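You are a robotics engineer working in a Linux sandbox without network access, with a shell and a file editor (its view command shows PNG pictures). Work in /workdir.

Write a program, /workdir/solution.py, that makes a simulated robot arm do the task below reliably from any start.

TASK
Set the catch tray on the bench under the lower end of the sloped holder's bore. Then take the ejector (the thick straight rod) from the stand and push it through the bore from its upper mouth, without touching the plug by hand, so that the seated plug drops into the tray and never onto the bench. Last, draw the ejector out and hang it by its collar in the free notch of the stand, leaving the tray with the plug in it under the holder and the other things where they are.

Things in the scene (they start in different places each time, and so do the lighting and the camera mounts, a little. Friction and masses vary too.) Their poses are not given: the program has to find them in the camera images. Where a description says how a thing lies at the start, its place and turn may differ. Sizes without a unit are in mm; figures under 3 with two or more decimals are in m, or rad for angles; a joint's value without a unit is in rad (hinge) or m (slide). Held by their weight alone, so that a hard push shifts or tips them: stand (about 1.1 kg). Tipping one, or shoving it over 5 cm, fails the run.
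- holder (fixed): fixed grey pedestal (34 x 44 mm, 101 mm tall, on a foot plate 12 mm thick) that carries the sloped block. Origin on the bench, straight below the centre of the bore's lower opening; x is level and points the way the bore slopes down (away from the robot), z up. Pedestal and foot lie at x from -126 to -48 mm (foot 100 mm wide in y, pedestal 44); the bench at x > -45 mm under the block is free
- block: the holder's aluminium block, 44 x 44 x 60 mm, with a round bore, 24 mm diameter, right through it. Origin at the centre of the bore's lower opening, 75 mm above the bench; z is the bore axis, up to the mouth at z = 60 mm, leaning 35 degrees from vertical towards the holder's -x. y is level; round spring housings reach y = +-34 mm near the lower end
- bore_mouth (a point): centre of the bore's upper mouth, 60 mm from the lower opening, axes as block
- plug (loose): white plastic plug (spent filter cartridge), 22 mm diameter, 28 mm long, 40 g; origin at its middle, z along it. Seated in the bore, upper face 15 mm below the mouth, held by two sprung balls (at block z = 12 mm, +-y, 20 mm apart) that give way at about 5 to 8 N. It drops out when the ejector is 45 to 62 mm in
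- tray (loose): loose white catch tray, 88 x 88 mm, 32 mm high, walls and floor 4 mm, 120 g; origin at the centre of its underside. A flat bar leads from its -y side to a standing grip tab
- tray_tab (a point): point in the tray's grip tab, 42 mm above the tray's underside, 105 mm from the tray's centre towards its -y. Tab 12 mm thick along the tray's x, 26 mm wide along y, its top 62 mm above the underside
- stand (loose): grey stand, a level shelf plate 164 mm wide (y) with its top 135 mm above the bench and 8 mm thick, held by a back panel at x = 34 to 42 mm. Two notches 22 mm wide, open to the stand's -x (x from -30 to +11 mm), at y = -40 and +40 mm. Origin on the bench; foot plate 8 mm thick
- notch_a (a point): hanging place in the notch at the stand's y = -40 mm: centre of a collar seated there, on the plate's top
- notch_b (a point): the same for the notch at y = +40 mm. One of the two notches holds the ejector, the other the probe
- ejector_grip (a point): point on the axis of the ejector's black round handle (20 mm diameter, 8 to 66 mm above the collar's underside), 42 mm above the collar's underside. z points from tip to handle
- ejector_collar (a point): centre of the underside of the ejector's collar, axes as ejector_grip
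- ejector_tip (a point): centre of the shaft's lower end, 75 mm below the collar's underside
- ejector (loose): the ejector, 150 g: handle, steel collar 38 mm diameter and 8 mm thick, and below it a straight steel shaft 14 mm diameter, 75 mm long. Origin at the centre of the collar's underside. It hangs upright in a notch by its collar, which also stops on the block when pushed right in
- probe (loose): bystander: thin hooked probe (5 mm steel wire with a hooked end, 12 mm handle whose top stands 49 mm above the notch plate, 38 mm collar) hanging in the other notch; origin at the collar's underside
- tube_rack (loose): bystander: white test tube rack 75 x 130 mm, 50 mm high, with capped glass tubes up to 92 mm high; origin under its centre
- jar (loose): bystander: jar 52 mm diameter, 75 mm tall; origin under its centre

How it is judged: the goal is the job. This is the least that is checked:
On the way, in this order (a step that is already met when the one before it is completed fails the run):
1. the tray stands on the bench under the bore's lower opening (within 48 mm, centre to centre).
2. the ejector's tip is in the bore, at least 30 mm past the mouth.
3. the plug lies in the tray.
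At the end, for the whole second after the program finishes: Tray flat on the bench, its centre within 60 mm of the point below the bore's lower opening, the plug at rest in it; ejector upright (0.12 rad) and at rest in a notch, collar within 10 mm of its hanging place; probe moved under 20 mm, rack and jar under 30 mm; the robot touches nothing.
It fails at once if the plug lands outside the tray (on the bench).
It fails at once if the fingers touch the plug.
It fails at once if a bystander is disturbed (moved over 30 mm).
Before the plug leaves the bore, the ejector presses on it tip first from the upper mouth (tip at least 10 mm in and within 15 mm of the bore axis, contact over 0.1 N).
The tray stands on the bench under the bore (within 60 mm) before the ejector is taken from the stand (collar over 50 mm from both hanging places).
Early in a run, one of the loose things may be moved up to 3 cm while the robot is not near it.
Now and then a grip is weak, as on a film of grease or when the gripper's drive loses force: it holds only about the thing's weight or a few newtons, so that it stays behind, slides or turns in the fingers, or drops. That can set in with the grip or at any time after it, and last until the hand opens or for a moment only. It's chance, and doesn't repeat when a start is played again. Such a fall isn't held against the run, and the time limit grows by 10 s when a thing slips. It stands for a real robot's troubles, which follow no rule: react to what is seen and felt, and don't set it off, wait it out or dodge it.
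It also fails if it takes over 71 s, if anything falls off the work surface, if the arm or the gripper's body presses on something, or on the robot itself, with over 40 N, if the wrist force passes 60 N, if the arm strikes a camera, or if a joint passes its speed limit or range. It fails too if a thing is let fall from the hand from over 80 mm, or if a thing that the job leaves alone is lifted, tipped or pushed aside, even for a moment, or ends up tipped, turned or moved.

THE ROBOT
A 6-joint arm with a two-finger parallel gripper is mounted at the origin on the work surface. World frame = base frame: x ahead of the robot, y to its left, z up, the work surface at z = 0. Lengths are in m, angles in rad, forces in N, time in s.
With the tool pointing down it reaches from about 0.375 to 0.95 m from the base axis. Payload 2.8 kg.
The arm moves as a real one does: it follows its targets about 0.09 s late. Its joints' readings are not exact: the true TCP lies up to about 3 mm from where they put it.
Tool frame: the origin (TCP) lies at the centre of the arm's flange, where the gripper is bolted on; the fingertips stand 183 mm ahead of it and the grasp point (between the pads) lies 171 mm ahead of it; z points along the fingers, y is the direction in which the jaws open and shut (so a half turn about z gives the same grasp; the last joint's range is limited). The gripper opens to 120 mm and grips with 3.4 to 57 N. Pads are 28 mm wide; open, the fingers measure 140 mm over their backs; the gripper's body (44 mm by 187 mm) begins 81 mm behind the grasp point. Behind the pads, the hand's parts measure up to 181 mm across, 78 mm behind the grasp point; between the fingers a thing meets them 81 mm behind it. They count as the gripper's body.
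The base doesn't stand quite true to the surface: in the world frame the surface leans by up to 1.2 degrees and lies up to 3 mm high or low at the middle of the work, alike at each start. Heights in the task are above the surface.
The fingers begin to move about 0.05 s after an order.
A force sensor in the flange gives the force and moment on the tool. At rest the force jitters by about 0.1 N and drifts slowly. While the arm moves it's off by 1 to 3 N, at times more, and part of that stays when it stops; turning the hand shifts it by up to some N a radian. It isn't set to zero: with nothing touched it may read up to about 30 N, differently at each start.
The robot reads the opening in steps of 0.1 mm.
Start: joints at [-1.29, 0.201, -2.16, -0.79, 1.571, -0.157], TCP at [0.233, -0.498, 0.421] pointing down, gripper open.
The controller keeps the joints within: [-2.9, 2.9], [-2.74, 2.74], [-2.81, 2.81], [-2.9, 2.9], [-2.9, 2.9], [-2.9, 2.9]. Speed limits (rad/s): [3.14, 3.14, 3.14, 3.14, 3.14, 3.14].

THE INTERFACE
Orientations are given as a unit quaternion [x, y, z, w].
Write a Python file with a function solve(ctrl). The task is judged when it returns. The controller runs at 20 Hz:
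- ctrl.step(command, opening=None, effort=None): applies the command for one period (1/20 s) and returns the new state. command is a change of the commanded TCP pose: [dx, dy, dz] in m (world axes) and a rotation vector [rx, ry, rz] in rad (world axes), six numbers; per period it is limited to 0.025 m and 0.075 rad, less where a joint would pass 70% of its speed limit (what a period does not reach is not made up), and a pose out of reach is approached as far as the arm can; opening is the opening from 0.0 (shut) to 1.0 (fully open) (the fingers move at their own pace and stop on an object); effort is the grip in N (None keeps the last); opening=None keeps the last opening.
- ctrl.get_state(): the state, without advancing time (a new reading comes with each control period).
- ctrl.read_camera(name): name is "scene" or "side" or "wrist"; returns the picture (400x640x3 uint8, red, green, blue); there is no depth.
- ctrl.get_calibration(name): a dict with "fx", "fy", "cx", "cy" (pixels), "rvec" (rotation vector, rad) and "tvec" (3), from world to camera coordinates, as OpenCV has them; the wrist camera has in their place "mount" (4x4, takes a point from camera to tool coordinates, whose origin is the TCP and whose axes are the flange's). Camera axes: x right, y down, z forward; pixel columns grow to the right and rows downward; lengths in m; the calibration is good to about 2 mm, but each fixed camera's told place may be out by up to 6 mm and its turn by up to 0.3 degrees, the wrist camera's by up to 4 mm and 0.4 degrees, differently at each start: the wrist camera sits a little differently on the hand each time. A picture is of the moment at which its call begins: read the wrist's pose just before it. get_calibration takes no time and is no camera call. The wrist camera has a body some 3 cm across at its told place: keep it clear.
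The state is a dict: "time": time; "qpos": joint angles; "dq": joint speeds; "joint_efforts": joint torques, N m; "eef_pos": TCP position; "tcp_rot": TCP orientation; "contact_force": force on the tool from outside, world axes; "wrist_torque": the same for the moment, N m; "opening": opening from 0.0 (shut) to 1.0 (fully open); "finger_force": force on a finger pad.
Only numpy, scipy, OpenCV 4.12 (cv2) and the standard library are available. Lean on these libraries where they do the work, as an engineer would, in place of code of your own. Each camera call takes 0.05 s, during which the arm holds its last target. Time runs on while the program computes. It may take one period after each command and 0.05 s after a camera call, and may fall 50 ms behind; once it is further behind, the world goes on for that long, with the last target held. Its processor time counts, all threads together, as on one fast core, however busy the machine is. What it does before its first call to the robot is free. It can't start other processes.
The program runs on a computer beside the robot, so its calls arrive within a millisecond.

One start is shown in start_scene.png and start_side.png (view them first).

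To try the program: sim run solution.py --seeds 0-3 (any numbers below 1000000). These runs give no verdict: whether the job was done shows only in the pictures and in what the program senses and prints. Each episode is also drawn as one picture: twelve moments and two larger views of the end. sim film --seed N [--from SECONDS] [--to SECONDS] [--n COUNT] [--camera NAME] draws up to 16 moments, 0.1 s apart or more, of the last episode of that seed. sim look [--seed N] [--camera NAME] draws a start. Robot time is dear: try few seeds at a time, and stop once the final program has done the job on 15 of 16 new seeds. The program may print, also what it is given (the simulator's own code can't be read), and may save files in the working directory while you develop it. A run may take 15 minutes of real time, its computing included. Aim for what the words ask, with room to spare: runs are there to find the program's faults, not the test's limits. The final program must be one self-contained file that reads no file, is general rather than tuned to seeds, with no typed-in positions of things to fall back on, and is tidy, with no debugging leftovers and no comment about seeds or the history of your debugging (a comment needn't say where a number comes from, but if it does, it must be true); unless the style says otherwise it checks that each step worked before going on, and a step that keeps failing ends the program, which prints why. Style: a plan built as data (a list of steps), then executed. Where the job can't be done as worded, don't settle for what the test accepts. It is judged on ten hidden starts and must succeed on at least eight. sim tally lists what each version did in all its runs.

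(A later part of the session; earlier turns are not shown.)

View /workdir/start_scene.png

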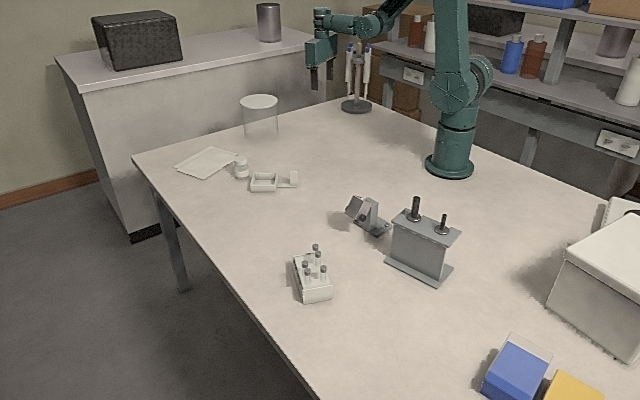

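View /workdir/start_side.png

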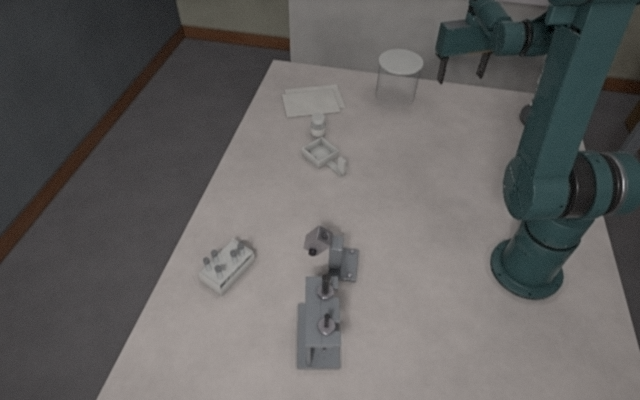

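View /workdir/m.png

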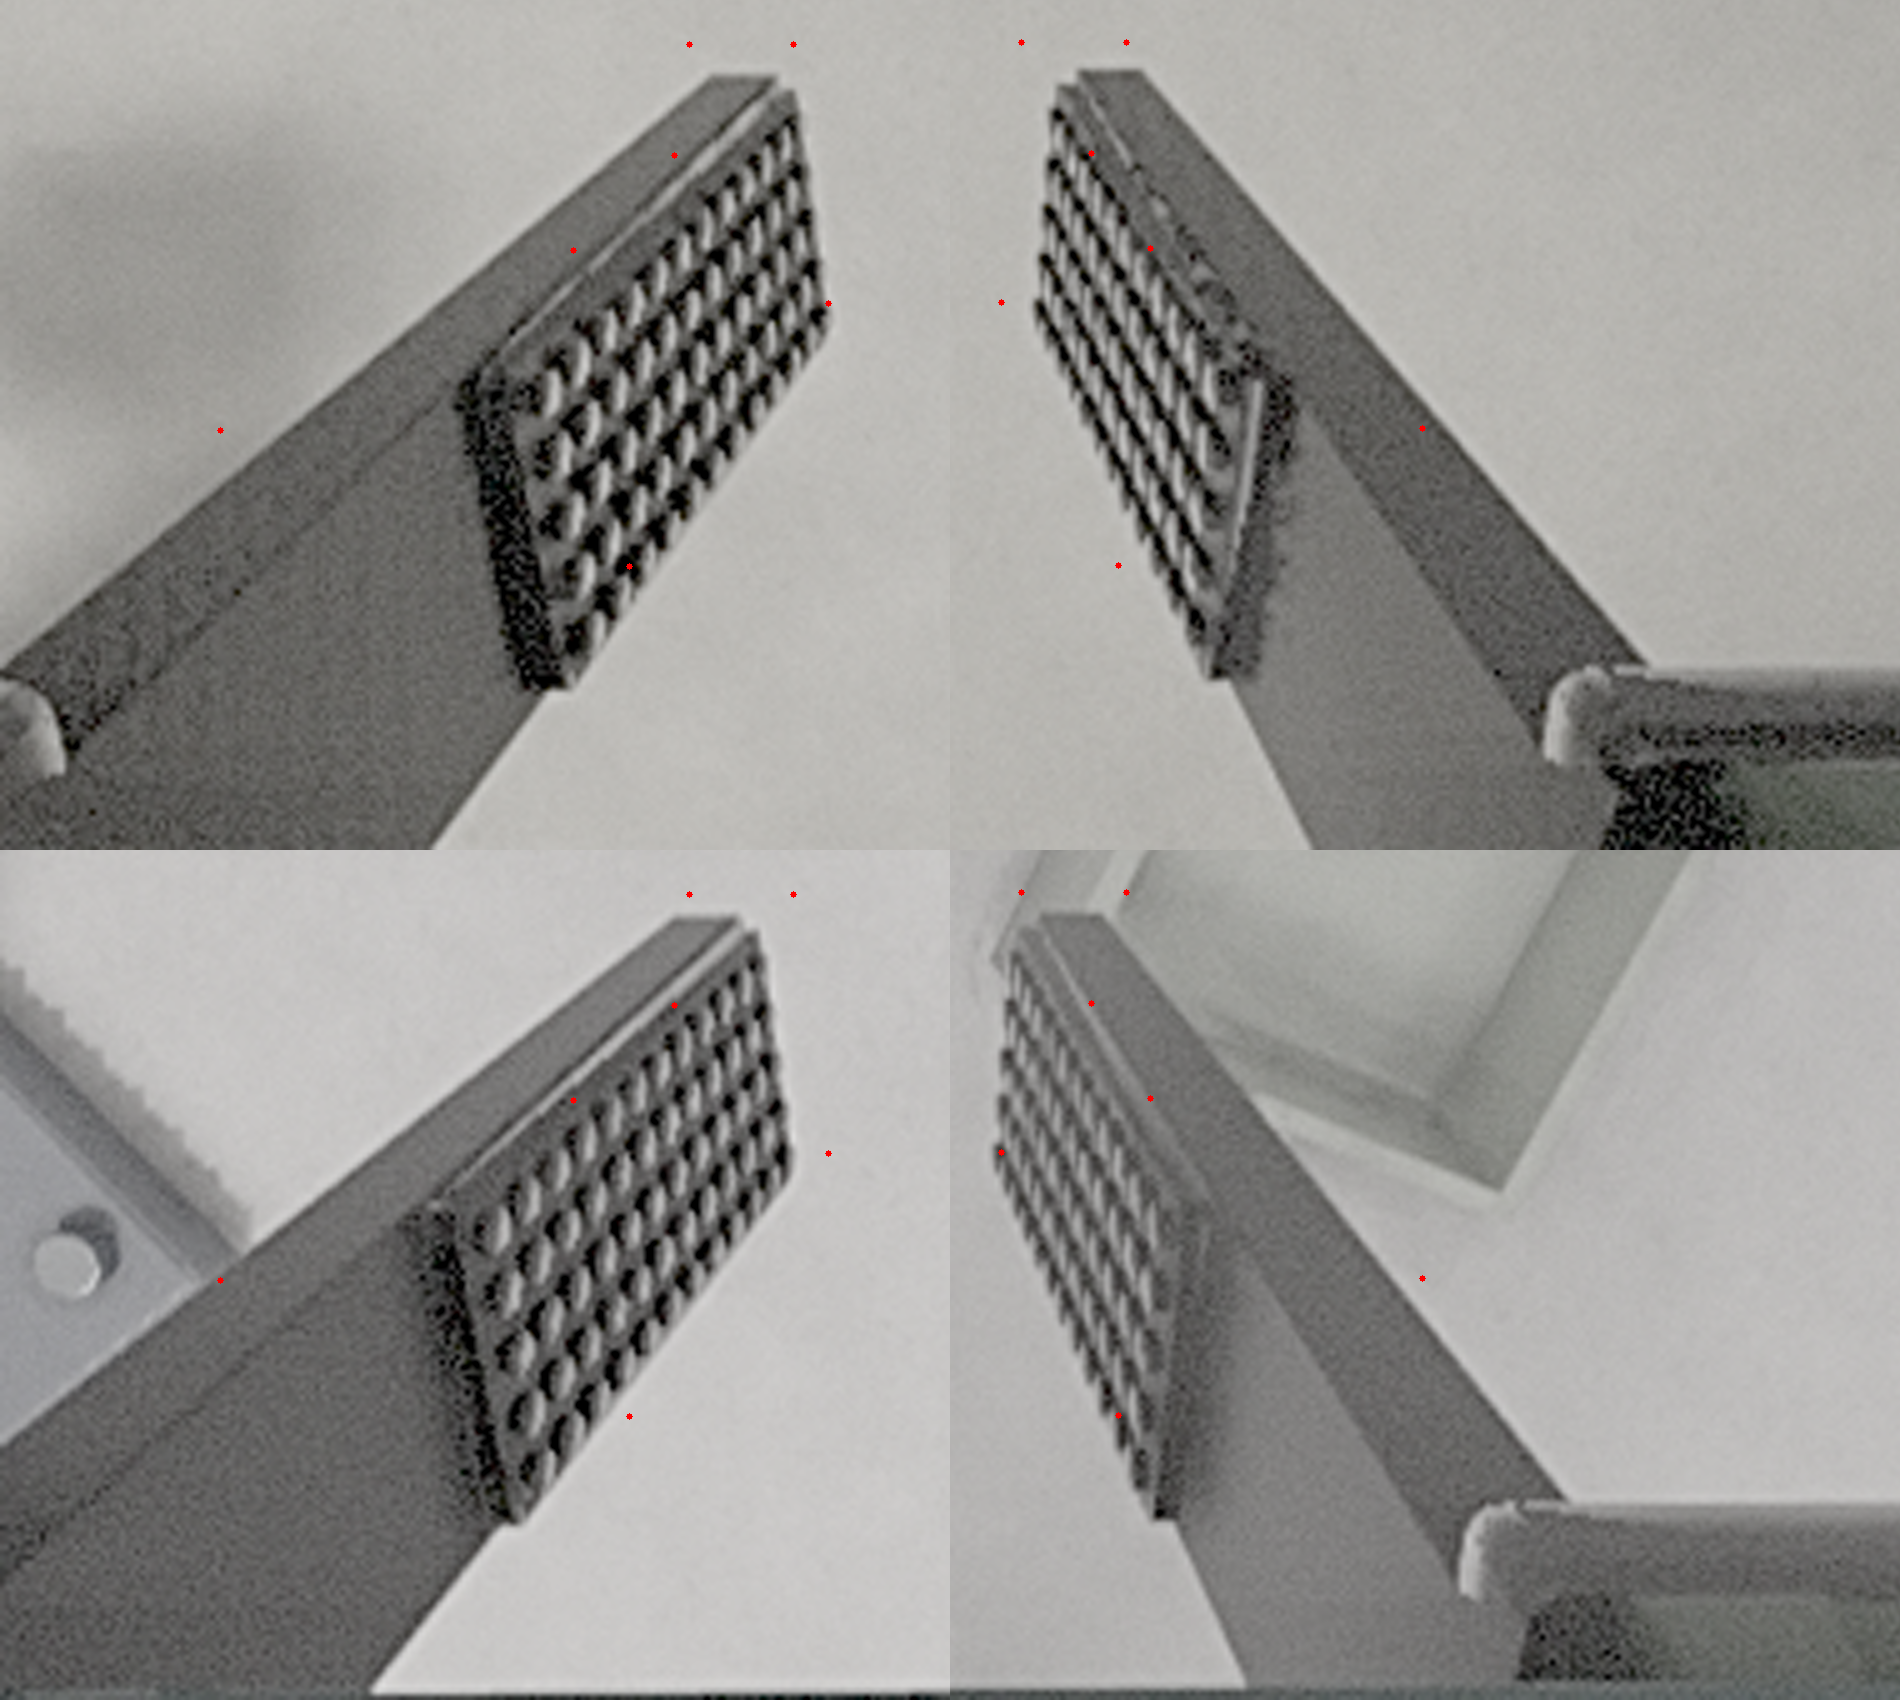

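```bash
cd /workdir; cat > dev/vis.py <<'E'
import cv2
import numpy as np
from scipy.spatial.transform import Rotation

cv2.setNumThreads(1)
MM = 1e-3
EX, EY, EZ = np.eye(3)


# ---------------------------------------------------------------- geometry

def frame(pos=(0, 0, 0), rotvec=(0, 0, 0)):
    T = np.eye(4)
    T[:3, :3] = cv2.Rodrigues(np.asarray(rotvec, float))[0]
    T[:3, 3] = pos
    return T


def shift(x=0.0, y=0.0, z=0.0):
    return frame((x, y, z))


def turn(axis, angle):
    return frame(rotvec=axis * angle)


def apply(T, points):
    return np.asarray(points, float) @ T[:3, :3].T + T[:3, 3]


def rotvec_of(R):
    return Rotation.from_matrix(R[:3, :3]).as_rotvec()


def yaw_of(T):
    return np.arctan2(T[1, 0], T[0, 0])


def wrap(angle):
    return (angle + np.pi) % (2 * np.pi) - np.pi


def unit(v):
    return v / (np.linalg.norm(v, axis=-1, keepdims=True) + 1e-12)


inv = np.linalg.inv


# ------------------------------------------------------------------ shapes

class Shape:
    """Edges to look for, and the solids that may hide them. Built in mm, kept in m."""
    SPACING = 3.0

    def __init__(self):
        self.points, self.tangents = np.zeros((0, 3)), np.zeros((0, 3))
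        self.boxes, self.rods = [], []

    def _add(self, points, tangents, at):
        self.points = np.vstack([self.points, apply(at, points * MM)])
        self.tangents = np.vstack([self.tangents, tangents @ at[:3, :3].T])

    def lines(self, corners, at=np.eye(4)):
        corners = np.array(corners, float)
        for a, b in zip(corners, corners[1:]):
            n = max(1, int(np.linalg.norm(b - a) / self.SPACING))
            u = (np.arange(n)[:, None] + 0.5) / n
            self._add(a + u * (b - a), np.tile(unit(b - a), (n, 1)), at)
        return self

    def rectangle(self, x, y, z, at=np.eye(4)):
        return self.lines([(x[i], y[j], z) for i, j in ((0, 0), (1, 0), (1, 1), (0, 1), (0, 0))], at)

    def ring(self, radius, z, at=np.eye(4)):
        a = np.linspace(0, 2 * np.pi, int(2 * np.pi * radius / self.SPACING) + 4, endpoint=False)
        self._add(np.c_[radius * np.cos(a), radius * np.sin(a), z + 0 * a], np.c_[-np.sin(a), np.cos(a), 0 * a], at)
        return self

    def solid(self, x, y, z, at=np.eye(4)):
        self.boxes.append((at, np.array([x, y, z], float).T * MM))
        return self

    def box(self, x, y, z, at=np.eye(4), base=True):
        for height in z if base else z[1:]:
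            self.rectangle(x, y, height, at)
        for i in x:
            for j in y:
                self.lines([(i, j, z[0]), (i, j, z[1])], at)
        return self.solid(x, y, z, at)

    def rod(self, radius, z, at=np.eye(4)):
        self.rods.append((at, radius * MM, np.array(z) * MM))
        return self.ring(radius, z[0], at).ring(radius, z[1], at)

    def outline(self, eye):
        """Edge points and their tangents as seen from eye (in the shape's frame)."""
        points, tangents = [self.points], [self.tangents]
        for at, radius, z in self.rods:
            e = apply(inv(at), eye)
            if np.hypot(*e[:2]) > 1.5 * radius:
                h = np.arange(z[0] + 2 * MM, z[1] - MM, self.SPACING * MM)
                for side in (-1, 1):
                    a = np.arctan2(e[1], e[0]) + side * np.arccos(radius / np.hypot(*e[:2]))
                    points.append(apply(at, np.c_[radius * np.cos(a) + 0 * h, radius * np.sin(a) + 0 * h, h]))
                    tangents.append(np.tile(at[:3, 2], (len(h), 1)))
        points, tangents = np.vstack(points), np.vstack(tangents)
        seen = ~self.hides(points, eye)
        return points[seen], tangents[seen]

    def hides(self, points, eye, skin=0.3 * MM):
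        """Which of the points have one of the solids between them and the eye."""
        hidden = np.zeros(len(points), bool)
        for at, bounds in self.boxes:
            p = apply(inv(at), points)
            d = apply(inv(at), eye) - p + 1e-9
            t = (bounds[:, None] + np.array([skin, -skin])[:, None, None] - p) / d
            hidden |= np.maximum(t.min(0).max(1), 0) < np.minimum(t.max(0).min(1), 1)
        for at, radius, z in self.rods:
            p = apply(inv(at), points)
            d = apply(inv(at), eye) - p + 1e-9
            t = (z[:, None] + np.array([[skin], [-skin]]) - p[:, 2]) / d[:, 2]
            lo, hi = np.maximum(t.min(0), 0), np.minimum(t.max(0), 1)
            nearest = np.clip(-(p * d)[:, :2].sum(1) / (d * d)[:, :2].sum(1), lo, hi)
            hidden |= (lo < hi) & (np.linalg.norm((p + nearest[:, None] * d)[:, :2], axis=1) < radius - skin)
        return hidden

    def hulls(self):
        """Corner points of each solid."""
        for at, bounds in self.boxes:
            yield apply(at, np.stack(np.meshgrid(*bounds.T), -1).reshape(-1, 3))
        a = np.linspace(0, 2 * np.pi, 16, endpoint=False)
        for at, radius, z in self.rods:
            yield apply(at, np.vstack([np.c_[radius * np.cos(a), radius * np.sin(a), h + 0 * a] for h in z]))


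BORE_LEAN = np.radians(35)
BLOCK = shift(z=75 * MM) @ turn(EY, -BORE_LEAN)       # in the holder's frame
MOUTH = BLOCK @ shift(z=60 * MM)
NOTCHES = [shift(0, y * MM, 135 * MM) for y in (-40, 40)]


def tray_shape():
    s = Shape().box((-44, 44), (-44, 44), (0, 32), base=False).rectangle((-40, 40), (-40, 40), 32)
    s.box((-6, 6), (-118, -92), (8, 62), base=False)
    return s.lines([(-13, -47, 8), (-13, -118, 8)]).lines([(13, -47, 8), (13, -118, 8)])


def holder_shape():
    s = Shape().box((-22, 22), (-22, 22), (0, 60), BLOCK).ring(12, 60, BLOCK)
    s.rectangle((-126, -48), (-50, 50), 12).solid((-104, -70), (-22, 22), (12, 113))
    s.solid((-70, -35), (-22, 22), (85, 110))
    for side in (-1, 1):
        s.rod(8, (22, 34), BLOCK @ shift(z=12 * MM) @ turn(EX, side * np.pi / 2))
    return s


def stand_shape():
    edge = [(42, -82), (42, 82), (-30, 82), (-30, 51), (-16, 51)], [(-16, 29), (-30, 29), (-30, -29), (-16, -29)], \
           [(-16, -51), (-30, -51), (-30, -82), (42, -82)]
    s = Shape()
    for run in edge:
        s.lines([(x, y, 135) for x, y in run])
    return s


def ejector_shape():
    return Shape().rod(7, (-75, 0)).rod(19, (0, 8)).rod(10, (8, 66))


def hand_shape(gap, hw=12.5, tip=183, back=10, pad=.5, pw=13):
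    """Finger outlines as the wrist camera sees them, for a gap between the pads in mm."""
    s = Shape()
    for k in (-1, 1):
        y = gap / 2
        s.lines([(hw, k * (y + back), 115), (hw, k * (y + back), tip), (hw, k * (y + 3), tip)])
        s.lines([(pw - 1, k * (y + pad), tip - 1), (-pw, k * (y + pad), tip - 1), (-pw, k * (y + pad), 135)])
        s.solid((-14, 14), sorted((k * y, k * (y + 10))), (90, 183))
    return s.solid((-22, 22), (-94, 94), (60, 100))


TRAY, HOLDER, STAND, EJECTOR = tray_shape(), holder_shape(), stand_shape(), ejector_shape()
JAR = Shape().rod(26, (0, 75))
RACK = Shape().box((-37.5, 37.5), (-65, 65), (0, 50))


# ------------------------------------------------------------------ vision

class View:
    """One wrist picture with the camera's pose, in which shapes are found and fitted."""

    def __init__(self, picture, calibration, camera):
        self.picture, self.camera = picture, camera
        self.K = np.array([[calibration["fx"], 0, calibration["cx"]],
                           [0, calibration["fy"], calibration["cy"]], [0, 0, 1]])
        self.log = cv2.GaussianBlur(np.log(picture.astype(np.float32) + 25), (0, 0), 0.7)
        self.free = np.zeros(picture.shape[:2], np.uint8)
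        self.free[3:-6, 3:-3] = 1

    def project(self, pose, points):
        p = apply(inv(self.camera) @ pose, points) @ self.K.T
        return p[:, :2] / np.maximum(p[:, 2:], 0.01)

    def mask(self, shape, pose, margin=4):
        """Leave out the part of the picture that a shape covers."""
        for corners in shape.hulls():
            hull = cv2.convexHull(self.project(pose, corners).round().astype(np.int32))
            cv2.fillConvexPoly(self.free, hull, 0)
            cv2.polylines(self.free, [hull], True, 0, 2 * margin)

    def is_free(self, pixels):
        u, v = np.clip(pixels.round().astype(int), 0, np.array(self.free.shape[::-1]) - 1).T
        return self.free[v, u] > 0

    def sample(self, image, pixels):
        return cv2.remap(image, pixels.astype(np.float32), None, cv2.INTER_LINEAR, borderMode=cv2.BORDER_REPLICATE)

    def _edges_near(self, pixels, tangents, spread):
        """For each pixel: how far along its normal the likeliest edge lies, and that edge's contrast."""
        normals = tangents[:, ::-1] * (1, -1)
        s = np.arange(-2 * spread - 2, 2 * spread + 2.1, 0.5)
        rays = pixels[:, None] + s[:, None] * normals[:, None]
        profile = np.mean([self.sample(self.log, rays + k * tangents[:, None]) for k in (-1.5, 0, 1.5)], 0)
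        slope, s = np.sqrt(((profile[:, 2:] - profile[:, :-2]) ** 2).mean(2)), s[1:-1]
        left, mid, right, s = slope[:, :-2], slope[:, 1:-1], slope[:, 2:], s[1:-1]
        merit = ((mid >= left) & (mid > right)) * np.sqrt(mid) * np.exp(-0.5 * (s / spread) ** 2)
        best = np.arange(len(pixels)), merit.argmax(1)
        left, mid, right = left[best], mid[best], right[best]
        offset = s[best[1]] + 0.5 * np.clip(0.5 * (right - left) / (2 * mid - left - right + 1e-9), -0.5, 0.5)
        return normals, offset, mid * (merit[best] > 0)

    def fit(self, shape, pose, doubt, spreads=(3, 2, 2, 1.5, 1.5, 1.5)):
        """Pull a shape's outline onto the picture's edges. doubt: how far the pose may be out along and about its
        own axes. Returns the pose and the share of the outline that found an edge."""
        doubt, x = np.asarray(doubt, float), np.zeros(6)

        def place(x):
            return pose @ frame(x[:3] * doubt[:3], x[3:] * doubt[3:])

        for spread in spreads:
            T = place(x)
            points, tangents = shape.outline((inv(T) @ self.camera)[:3, 3])
            pixels = self.project(T, points)
            along = self.project(T, points + MM * tangents) - pixels
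            usable = self.is_free(pixels) & (np.linalg.norm(along, axis=1) > 0.2)
            if usable.sum() < 20:
                return pose, 0.0
            points, pixels = points[usable], pixels[usable]
            normals, offset, contrast = self._edges_near(pixels, unit(along[usable]), spread)
            J = np.stack([((self.project(place(x + 0.01 * e), points) - pixels) * normals).sum(1) / 0.01
                          for e in np.eye(6)], 1)
            step = np.zeros(6)
            for _ in range(4):
                miss = offset - J @ step
                weight = np.clip(contrast / 0.03, 0, 1) ** 2 / (1 + (miss / (0.4 * spread)) ** 2)
                step = np.linalg.solve(J.T * weight @ J + np.eye(6), J.T * weight @ offset - x)
            x += step
        return place(x), float(np.mean((np.abs(miss) < 1) & (contrast > 0.012)))

    def search(self, shape, plane, x_range, y_range, yaws, cell, count=1):
        """Best places (x, y in the given plane, and yaw) for a shape, by matching its level edges against the
        picture redrawn at each edge's height."""
        bins, pad = 12, int(np.abs(shape.points[:, :2]).max() * 1.5 / cell) + 2
        nx, ny = (int((b - a) / cell) + 1 for a, b in (x_range, y_range))
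        size, layers = (nx + 2 * pad, ny + 2 * pad), {}
        grey = self.log.mean(2)

        def layer(z, direction):
            if z not in layers:
                M = (inv(self.camera) @ plane @ shift(x_range[0] - pad * cell, y_range[0] - pad * cell, z))[:3]
                H = self.K @ (M[:, [0, 1, 3]] * (cell, cell, 1))
                flags = cv2.INTER_LINEAR | cv2.WARP_INVERSE_MAP
                flat = cv2.warpPerspective(grey, H, size, flags=flags, borderMode=cv2.BORDER_REPLICATE)
                layers[z] = (cv2.Sobel(flat, cv2.CV_32F, 1, 0, scale=1 / 8),
                             cv2.Sobel(flat, cv2.CV_32F, 0, 1, scale=1 / 8),
                             cv2.warpPerspective(self.free, H, size, flags=flags) == 0)
            if (z, direction) not in layers:
                gx, gy, blind = layers[z]
                c, s = float(np.cos(direction * np.pi / bins)), float(np.sin(direction * np.pi / bins))
                across, along = np.abs(c * gy - s * gx), np.abs(c * gx + s * gy)
                response = np.maximum(across - 1.5 * along, 0) / (across + 0.025)
                response[blind] = 0.15
                layers[z, direction] = cv2.GaussianBlur(response, (0, 0), 0.7)
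            return layers[z, direction]

        centre = plane @ shift(np.mean(x_range), np.mean(y_range))
        best, best_yaw = np.zeros((ny, nx), np.float32), np.zeros((ny, nx))
        for yaw in yaws:
            Rz = turn(EZ, yaw)
            eye = (inv(centre @ Rz) @ self.camera)[:3, 3]
            points, tangents = shape.outline(eye)
            level = np.abs(tangents[:, 2]) < 0.7
            points, tangents = apply(Rz, points[level][::2]), apply(Rz, tangents[level][::2])
            directions = np.round(np.arctan2(tangents[:, 1], tangents[:, 0]) * bins / np.pi).astype(int) % bins
            score = np.zeros((ny, nx), np.float32)
            for (i, j), z, d in zip((points[:, :2] / cell).round().astype(int) + pad,
                                    np.round(points[:, 2] / 0.008) * 0.008, directions):
                score += layer(z, d)[j:j + ny, i:i + nx]
            score /= len(points)
            best_yaw[score > best] = yaw
            best = np.maximum(best, score)
        found = []
        for _ in range(count):
            j, i = np.unravel_index(best.argmax(), best.shape)
            found.append((plane @ shift(x_range[0] + i * cell, y_range[0] + j * cell) @ turn(EZ, best_yaw[j, i]),
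                          float(best[j, i])))
            cv2.circle(best, (int(i), int(j)), int(0.02 / cell), 0, -1)
        return found
E
cat > dev/t1.py <<'E'
import sys;sys.path.insert(0,'dev')
from vis import *
import pickle,time
np.set_printoptions(precision=1,suppress=True,linewidth=160)
def tool(st): return frame(st['eef_pos'],Rotation.from_quat(st['tcp_rot']).as_rotvec())
def draw(v,items,S=2):
    im=cv2.resize(v.picture[...,::-1],None,fx=S,fy=S,interpolation=cv2.INTER_CUBIC)
    for sh,T in items:
        p,_=sh.outline((inv(T)@v.camera)[:3,3])
        for u in v.project(T,p): cv2.circle(im,tuple(((u+.5)*S-.5).round().astype(int).tolist()),1 if S>2 else 0,(0,0,255),-1)
    return im
def d6(T): return np.r_[T[:3,3]*1e3,np.degrees(Rotation.from_matrix(T[:3,:3]).as_euler('xyz'))]
if __name__=='__main__':
  ims=[]
  for i in range(4):
    c,V,l=pickle.load(open(f'data/s{i}.pkl','rb'));k=c['wrist'];M=k['mount']
    W=[x for x in V if x[0]=='wrist']
    hand=hand_shape(120)
    for w in W[:3]:
        v=View(w[2],k,np.eye(4)); h=Shape();h.points=apply(inv(M),hand.points);h.tangents=hand.tangents@M[:3,:3]
        T,q=v.fit(h,np.eye(4),[.003]*3+[.004]*3,(8,6,4,3,2,1.5,1.5)); print('mount',d6(inv(T)),round(q,2),((M@inv(T))[:3,3]-M[:3,3])*1e3)
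        if w is W[0]: M2=M@inv(T)
    vs=[]
    for w in W:
        v=View(w[2],k,tool(w[1])@M2);v.mask(hand,tool(w[1]));vs.append(v)
    res={}
    for nm,sh,vi,xr,yr,ya,fine in [('tray',TRAY,0,(.35,.8),(-.5,0),np.arange(0,360,7.5),(0,1,2,3)),('jar',JAR,0,(.5,.9),(-.55,0),[0],(0,)),('holder',HOLDER,2,(.4,.8),(-.2,.25),np.arange(-50,51,5),(2,3,4)),('stand',STAND,4,(.35,.8),(0,.5),np.arange(-60,61,4),(4,2)),('rack',RACK,2,(.6,.9),(0,.5),np.arange(0,180,6),(2,3))]:
        t=time.process_time();f=vs[vi].search(sh,np.eye(4),xr,yr,np.radians(ya),.0025,3);t=time.process_time()-t
        print(i,nm,[round(x[1],2) for x in f],d6(f[0][0]),round(t,2));T=f[0][0]
        for j in fine:
            t=time.process_time();T,q=vs[j].fit(sh,T,[.005,.005,.005,.015,.015,.05]);t=time.process_time()-t
            print('    ',j,d6(T),round(q,2),round(t,3));res.setdefault(j,[]).append((sh,T))
    for j in range(5): cv2.imwrite(f'data/o{i}_{j}.png',draw(vs[j],res.get(j,[])+[(hand,tool(W[j][1]))],3))
E
python3 dev/t1.py
```

```text
mount [-2.2 -0.4  2.2  0.3  0.1  0.3] 0.76 [-0.3 -2.2  2.2]
mount [-2.2 -0.3  2.3  0.3  0.1  0.3] 0.73 [-0.3 -2.2  2.3]
mount [-2.2 -0.5  2.3  0.3  0.1  0.3] 0.72 [-0.2 -2.2  2.4]
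0 tray [0.51, 0.33, 0.27] [ 595.  -242.5    0.     0.     0.     7.5] 0.15
     0 [ 595.1 -240.1   -3.8    0.5    0.     6.7] 0.93 0.009
     1 [ 595.2 -240.7   -1.7    0.3   -1.     6.9] 0.58 0.01
     2 [ 594.  -240.3   -2.8    1.4   -0.5    7. ] 0.75 0.009
     3 [ 594.4 -239.1   -3.9    1.7   -0.7    7.3] 0.66 0.009
0 jar [0.36, 0.3, 0.23] [ 735.  -397.5    0.     0.     0.     0. ] 0.01
     0 [ 738.4 -399.2  -12.9    0.6   -0.4    0. ] 0.79 0.006
0 holder [0.4, 0.24, 0.23] [575.  65.   0.   0.   0. -20.] 0.13
     2 [574.9  66.6  -3.   -0.1   0.3 -17.2] 0.89 0.012
     3 [573.7  67.5  -4.6  -0.1   0.8 -16.8] 0.76 0.012
     4 [573.1  65.5  -4.5  -0.1   0.1 -17.4] 0.79 0.011
0 stand [0.36, 0.28, 0.27] [497.5 275.    0.    0.    0.   -4. ] 0.04
     4 [496.4 275.2   5.1   0.1   0.6  -6.4] 0.84 0.005
     2 [494.6 271.1   2.8  -1.2   1.6  -6. ] 0.92 0.004
0 rack [0.45, 0.33, 0.33] [770.  182.5   0.    0.    0.   12. ] 0.04
     2 [772.2 185.5 -14.9  -0.2   0.3  14.8] 0.89 0.007
     3 [772.5 186.  -13.3  -0.2  -3.3  15. ] 0.61 0.007
mount [1.7 0.3 1.6 0.3 0.1 0. ] 0.72 [-0.7  1.7  1.5]
mount [1.7 0.2 1.6 0.3 0.1 0.1] 0.69 [-0.7  1.7  1.5]
mount [1.6 0.2 1.5 0.3 0.1 0.1] 0.73 [-0.6  1.6  1.4]
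1 tray [0.36, 0.25, 0.24] [ 470.  -382.5    0.     0.     0.    45. ] 0.12
     0 [ 469.3 -381.5   -0.1    0.1   -0.4   44.1] 0.86 0.009
     1 [ 470.2 -384.5   -1.7    0.1    0.3   44.3] 0.33 0.009
     2 [ 473.7 -384.1   -2.7    0.     0.4   43.3] 0.62 0.006
     3 [ 473.7 -384.1   -2.7    0.     0.4   43.3] 0.0 0.0
1 jar [0.32, 0.23, 0.2] [ 750.  -362.5    0.     0.     0.     0. ] 0.01
     0 [ 752.1 -364.   -11.3    0.     0.7    0. ] 0.51 0.006
1 holder [0.44, 0.23, 0.22] [675.  75.   0.   0.   0.  15.] 0.12
     2 [674.9  75.5  -5.7  -0.3   0.6  15.3] 0.88 0.012
     3 [671.5  74.5  -4.4  -0.4   1.8  15.2] 0.85 0.011
     4 [674.4  75.4  -4.6   0.    0.2  15.2] 0.84 0.011
1 stand [0.5, 0.29, 0.28] [572.5 307.5   0.    0.    0.    4. ] 0.04
     4 [573.  307.4  -4.8  -0.4   0.2   3.9] 0.89 0.005
     2 [573.1 298.2   2.7  -2.6   0.4   3.9] 0.94 0.005
1 rack [0.47, 0.35, 0.34] [797.5 147.5   0.    0.    0.  174. ] 0.04
     2 [802.7 150.6 -15.8  -0.9   0.  177.6] 0.93 0.007
     3 [799.1 152.4 -14.5  -0.7   1.4 177.6] 0.63 0.007
mount [-1.5 -0.7  0.1  0.3 -0.  -0.1] 0.74 [ 0.7 -1.5  0.3]
mount [-1.4 -0.6  0.2  0.3 -0.1 -0.1] 0.73 [ 0.6 -1.4  0.3]
mount [-1.5 -0.8  0.2  0.2 -0.  -0.2] 0.8 [ 0.7 -1.5  0.4]
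2 tray [0.44, 0.33, 0.32] [ 560.  -285.     0.     0.     0.   127.5] 0.13
     0 [ 559.7 -286.3   -2.6    0.5    1.2  129.3] 0.82 0.009
     1 [ 558.7 -285.    -0.7    0.7    0.7  129.5] 0.86 0.01
     2 [ 557.9 -287.7   -2.3    0.8    0.2  129.5] 0.91 0.01
     3 [ 556.9 -285.3    0.5    1.    -0.3  129.2] 0.84 0.01
2 jar [0.31, 0.29, 0.22] [ 695. -410.    0.    0.    0.    0.] 0.01
     0 [ 691.7 -408.     1.7   -0.8    1.    -0. ] 0.79 0.006
2 holder [0.42, 0.22, 0.22] [597.5  55.    0.    0.    0.  -15. ] 0.15
     2 [598.8  53.7   0.3  -0.4  -0.8 -15.2] 0.75 0.013
     3 [597.5  55.3  -2.8   0.2   0.3 -14.5] 0.86 0.013
     4 [596.6  53.4  -2.7  -0.4  -0.1 -14.3] 0.78 0.012
2 stand [0.35, 0.25, 0.23] [547.5 260.    0.    0.    0.    8. ] 0.04
     4 [547.4 260.2  -3.7   0.3  -0.1   8.7] 0.87 0.005
     2 [549.1 257.6  -4.7  -0.9  -0.3   8. ] 0.86 0.005
2 rack [0.45, 0.32, 0.31] [775.  137.5   0.    0.    0.  150. ] 0.05
     2 [780.3 135.3 -14.    0.2   4.5 147.9] 0.78 0.007
     3 [777.6 133.3  -9.1   2.9   4.8 147.3] 0.71 0.007
mount [-0.9  3.  -1.2  0.1  0.   0.1] 0.74 [-2.6 -0.9 -2. ]
mount [-0.7  3.1 -1.2  0.2 -0.   0.1] 0.73 [-2.6 -0.7 -2. ]
mount [-0.9  3.2 -1.1  0.1  0.1  0.2] 0.73 [-2.7 -0.9 -1.9]
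3 tray [0.33, 0.28, 0.22] [ 435.  -230.     0.     0.     0.    97.5] 0.14
     0 [ 436.7 -231.    -1.9   -0.7    1.    99.3] 0.64 0.008
     1 [ 438.5 -228.4   -3.8   -1.     1.1   97.4] 0.38 0.007
     2 [ 441.2 -226.8  -10.8   -1.8   -0.5   96.8] 0.49 0.008
     3 [ 442.9 -225.   -11.    -0.8   -1.1   97.9] 0.57 0.008
3 jar [0.34, 0.2, 0.2] [ 712.5 -400.     0.     0.     0.     0. ] 0.01
     0 [ 716.7 -400.8   -6.2    0.3   -0.8    0. ] 0.61 0.006
3 holder [0.27, 0.23, 0.2] [547.5 -60.    0.    0.    0.  -15. ] 0.15
     2 [546.7 -64.7  -4.9   1.2  -0.4 -16.1] 0.89 0.01
     3 [545.1 -65.3  -0.9  -0.   -0.3 -15.7] 0.73 0.01
     4 [544.5 -66.   -2.2   0.    0.1 -14.3] 0.83 0.008
3 stand [0.28, 0.26, 0.24] [477.5 272.5   0.    0.    0.    0. ] 0.04
     4 [476.2 272.3   0.9  -0.   -0.1  -1.6] 0.62 0.004
     2 [476.4 272.7   1.3   0.   -0.   -1.6] 0.5 0.004
3 rack [0.42, 0.31, 0.29] [732.5 202.5   0.    0.    0.    0. ] 0.04
     2 [730.8 202.3  -0.8   0.1   0.8  -1.1] 0.76 0.008
     3 [731.9 203.   -2.8  -0.1  -1.4   0.1] 0.57 0.007
```

```bash
cd /workdir; python3 -c "
import cv2,numpy as np
def c(i,k,x,y): return cv2.imread(f'data/o{i}_{k}.png')[y*3:y*3+600,x*3:x*3+630]
cv2.imwrite('m.png',np.vstack([np.hstack([c(0,1,220,70),c(3,1,180,190),c(1,1,390,80)]),np.hstack([c(0,3,170,140),c(1,4,430,80),c(3,3,290,120)]),np.hstack([c(0,4,220,160),c(3,4,220,160),c(0,0,250,0)])]))"
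```

View /workdir/m.png

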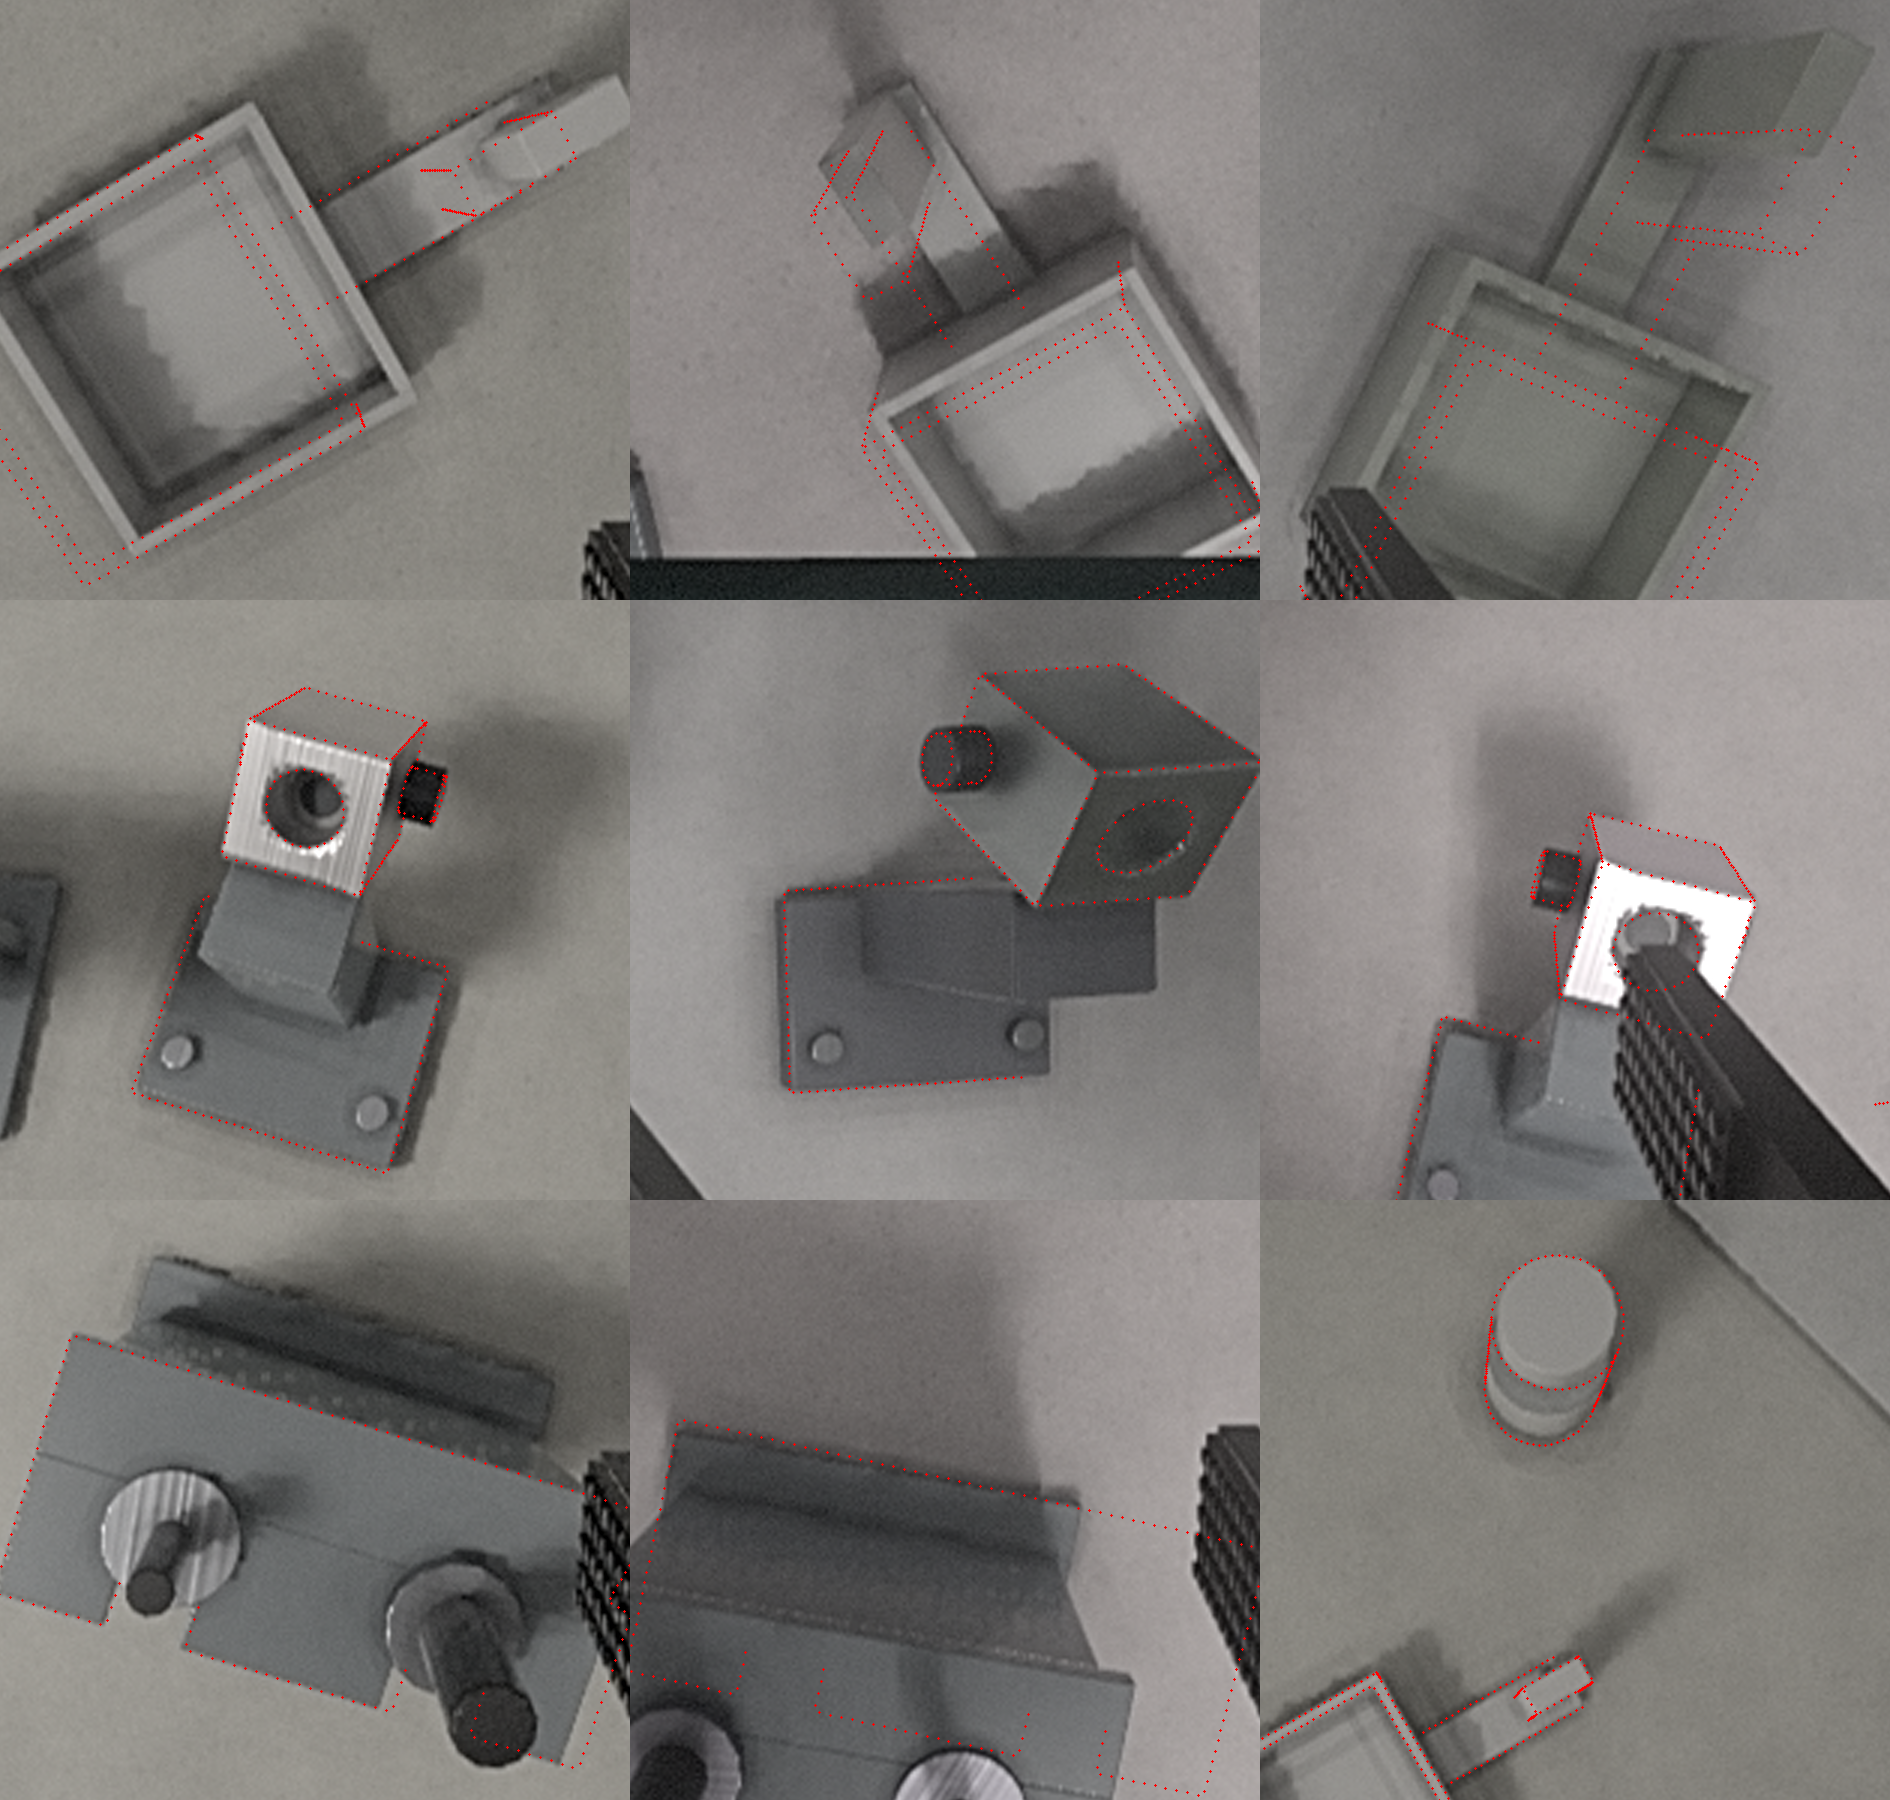

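```bash
cd /workdir; python3 -c "
import cv2,numpy as np
def c(i,k,x,y): return cv2.imread(f'data/o{i}_{k}.png')[y*3:y*3+500,x*3:x*3+600]
cv2.imwrite('m.png',np.vstack([np.hstack([c(0,0,200,120),c(0,2,440,120),c(0,3,440,120)]),np.hstack([c(1,0,320,150),c(1,2,440,150),c(3,3,440,150)]),np.hstack([c(1,4,200,90),c(2,4,250,130),c(1,2,20,130)])]))"; sim film --seed 1 --from 0 --to 5 --n 12 --camera side
```

View /workdir/m.png

```text
picture: /workdir/pics/part_0_1.png
```

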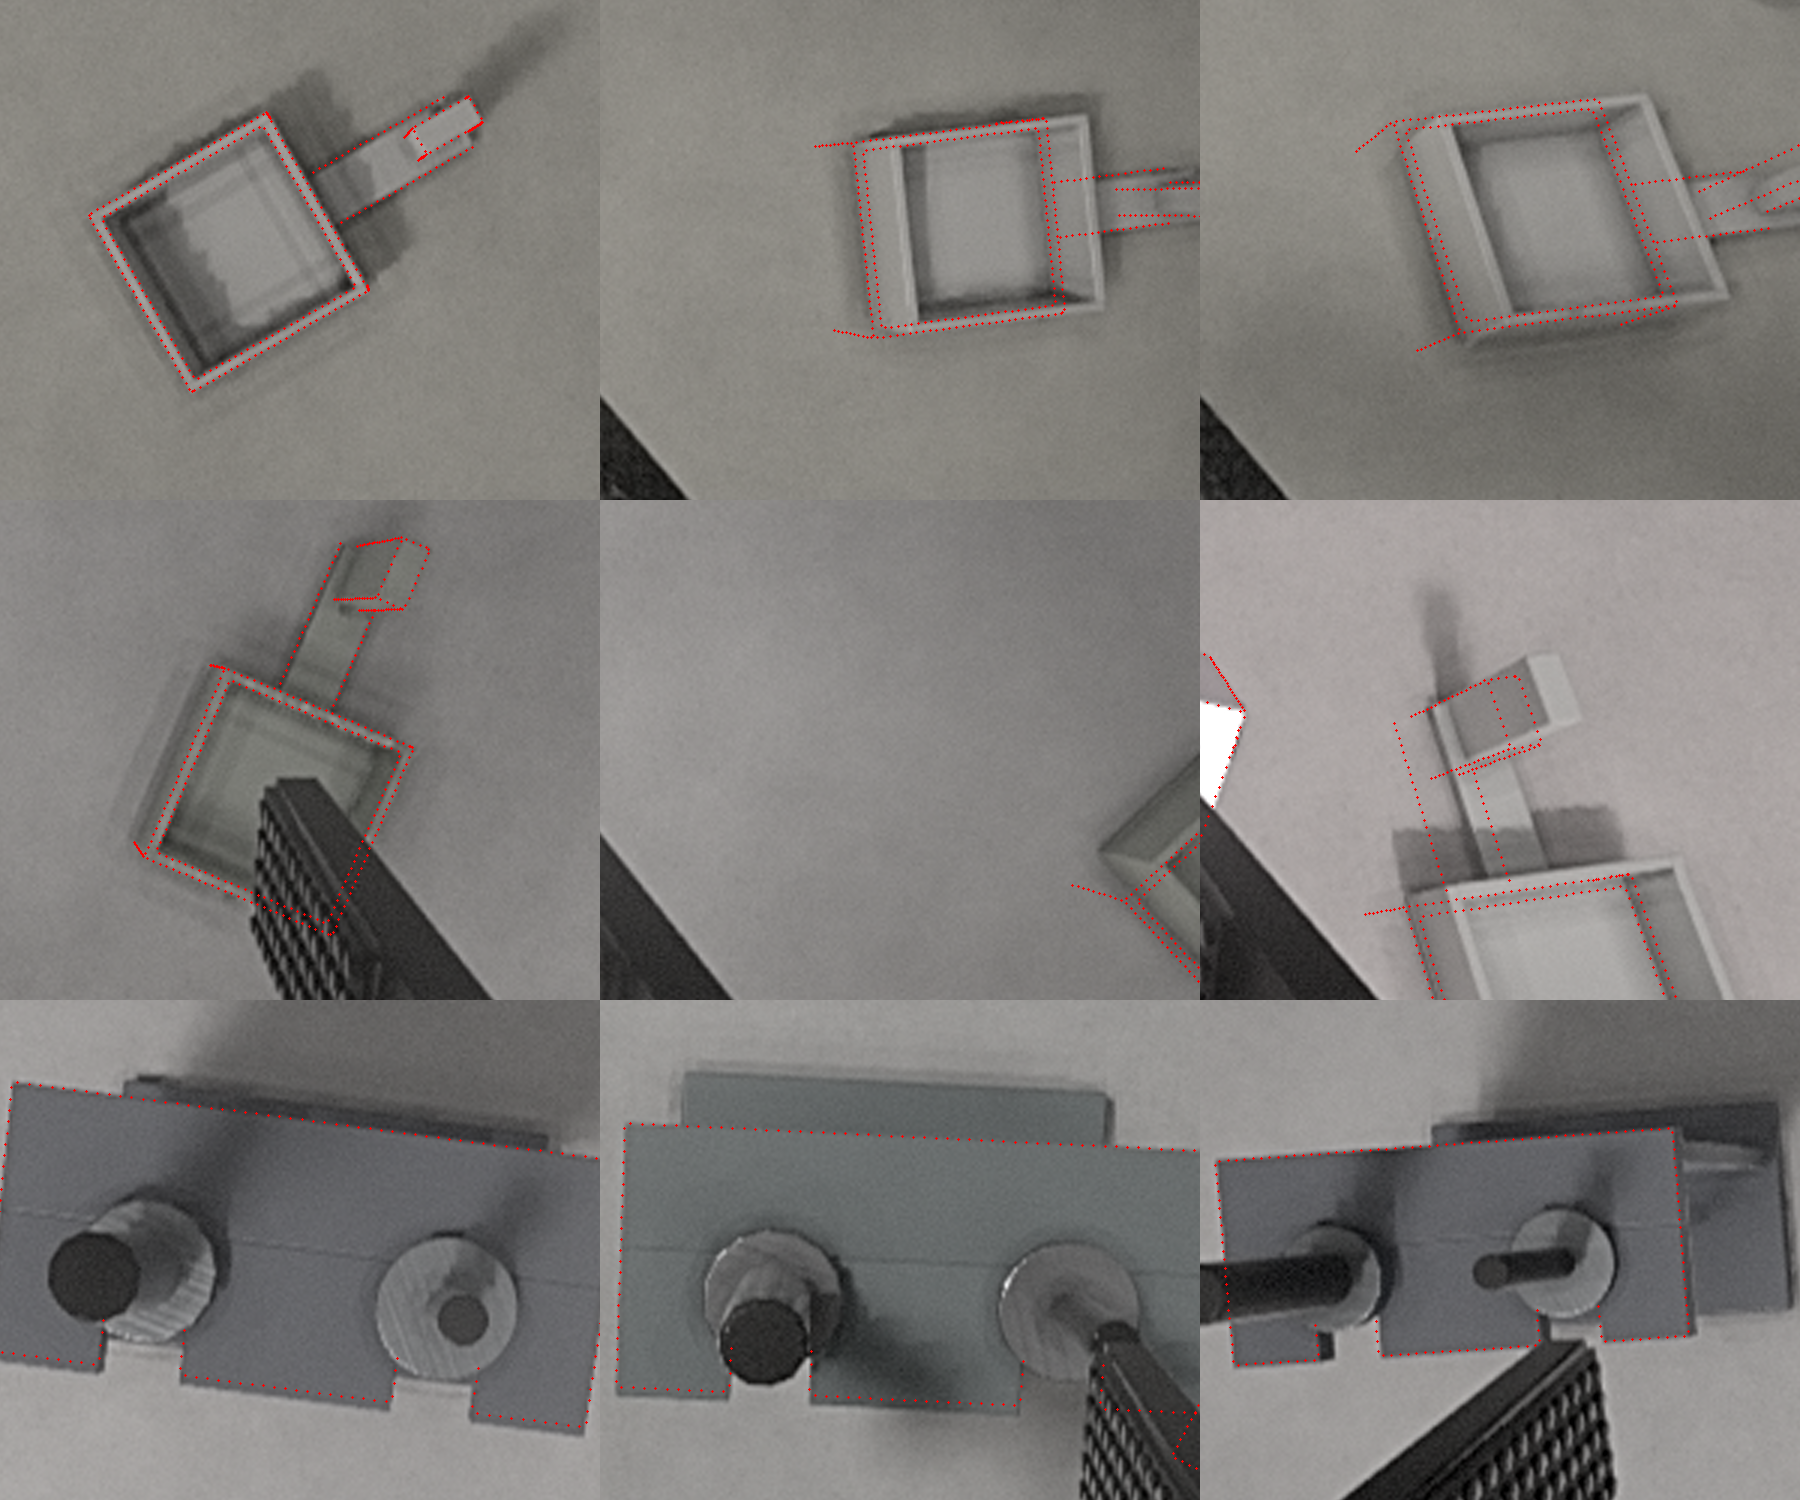

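```bash
cd /workdir; cat > dev/t2.py <<'E'
import sys;sys.path.insert(0,'dev')
from t1 import *
c,V,l=pickle.load(open('data/s1.pkl','rb'));k=c['wrist'];M=k['mount'].copy();M[:3,3]+=[-.0007,.0017,.0015];M=M@turn(EX,.005)
W=[x for x in V if x[0]=='wrist']
S=frame((.573,.3074,-.0048),(0,0,np.radians(3.9)))
def bp(j,u,v,z):
    C=inv(S)@tool(W[j][1])@M;d=C[:3,:3]@[(u-k['cx'])/k['fx'],(v-k['cy'])/k['fy'],1];return (C[:3,3]+d*(z-C[2,3])/d[2])*1e3
for u,v in[(1673,1262),(1660,1452),(1300,1475)]: print(bp(3,(u-1248)/2.6,(v-1040)/2.6+80,.008))
for u,v in[(160,1137),(537,1185)]: print(bp(4,u/2.6+180,(v-1040)/2.6+80,.008))
cv2.imwrite('m.png',np.hstack([cv2.imread(f'data/o{i}_2.png')[0:400,450:1050] for i in (0,2,3)]))
E
python3 dev/t2.py
```

View /workdir/m.png

```text
[ 59.2 -82.6   8. ]
[-36.7 -83.    8. ]
[-36.3  80.1   8. ]
[60.  80.8  8. ]
[ 60.7 -85.4   8. ]
```

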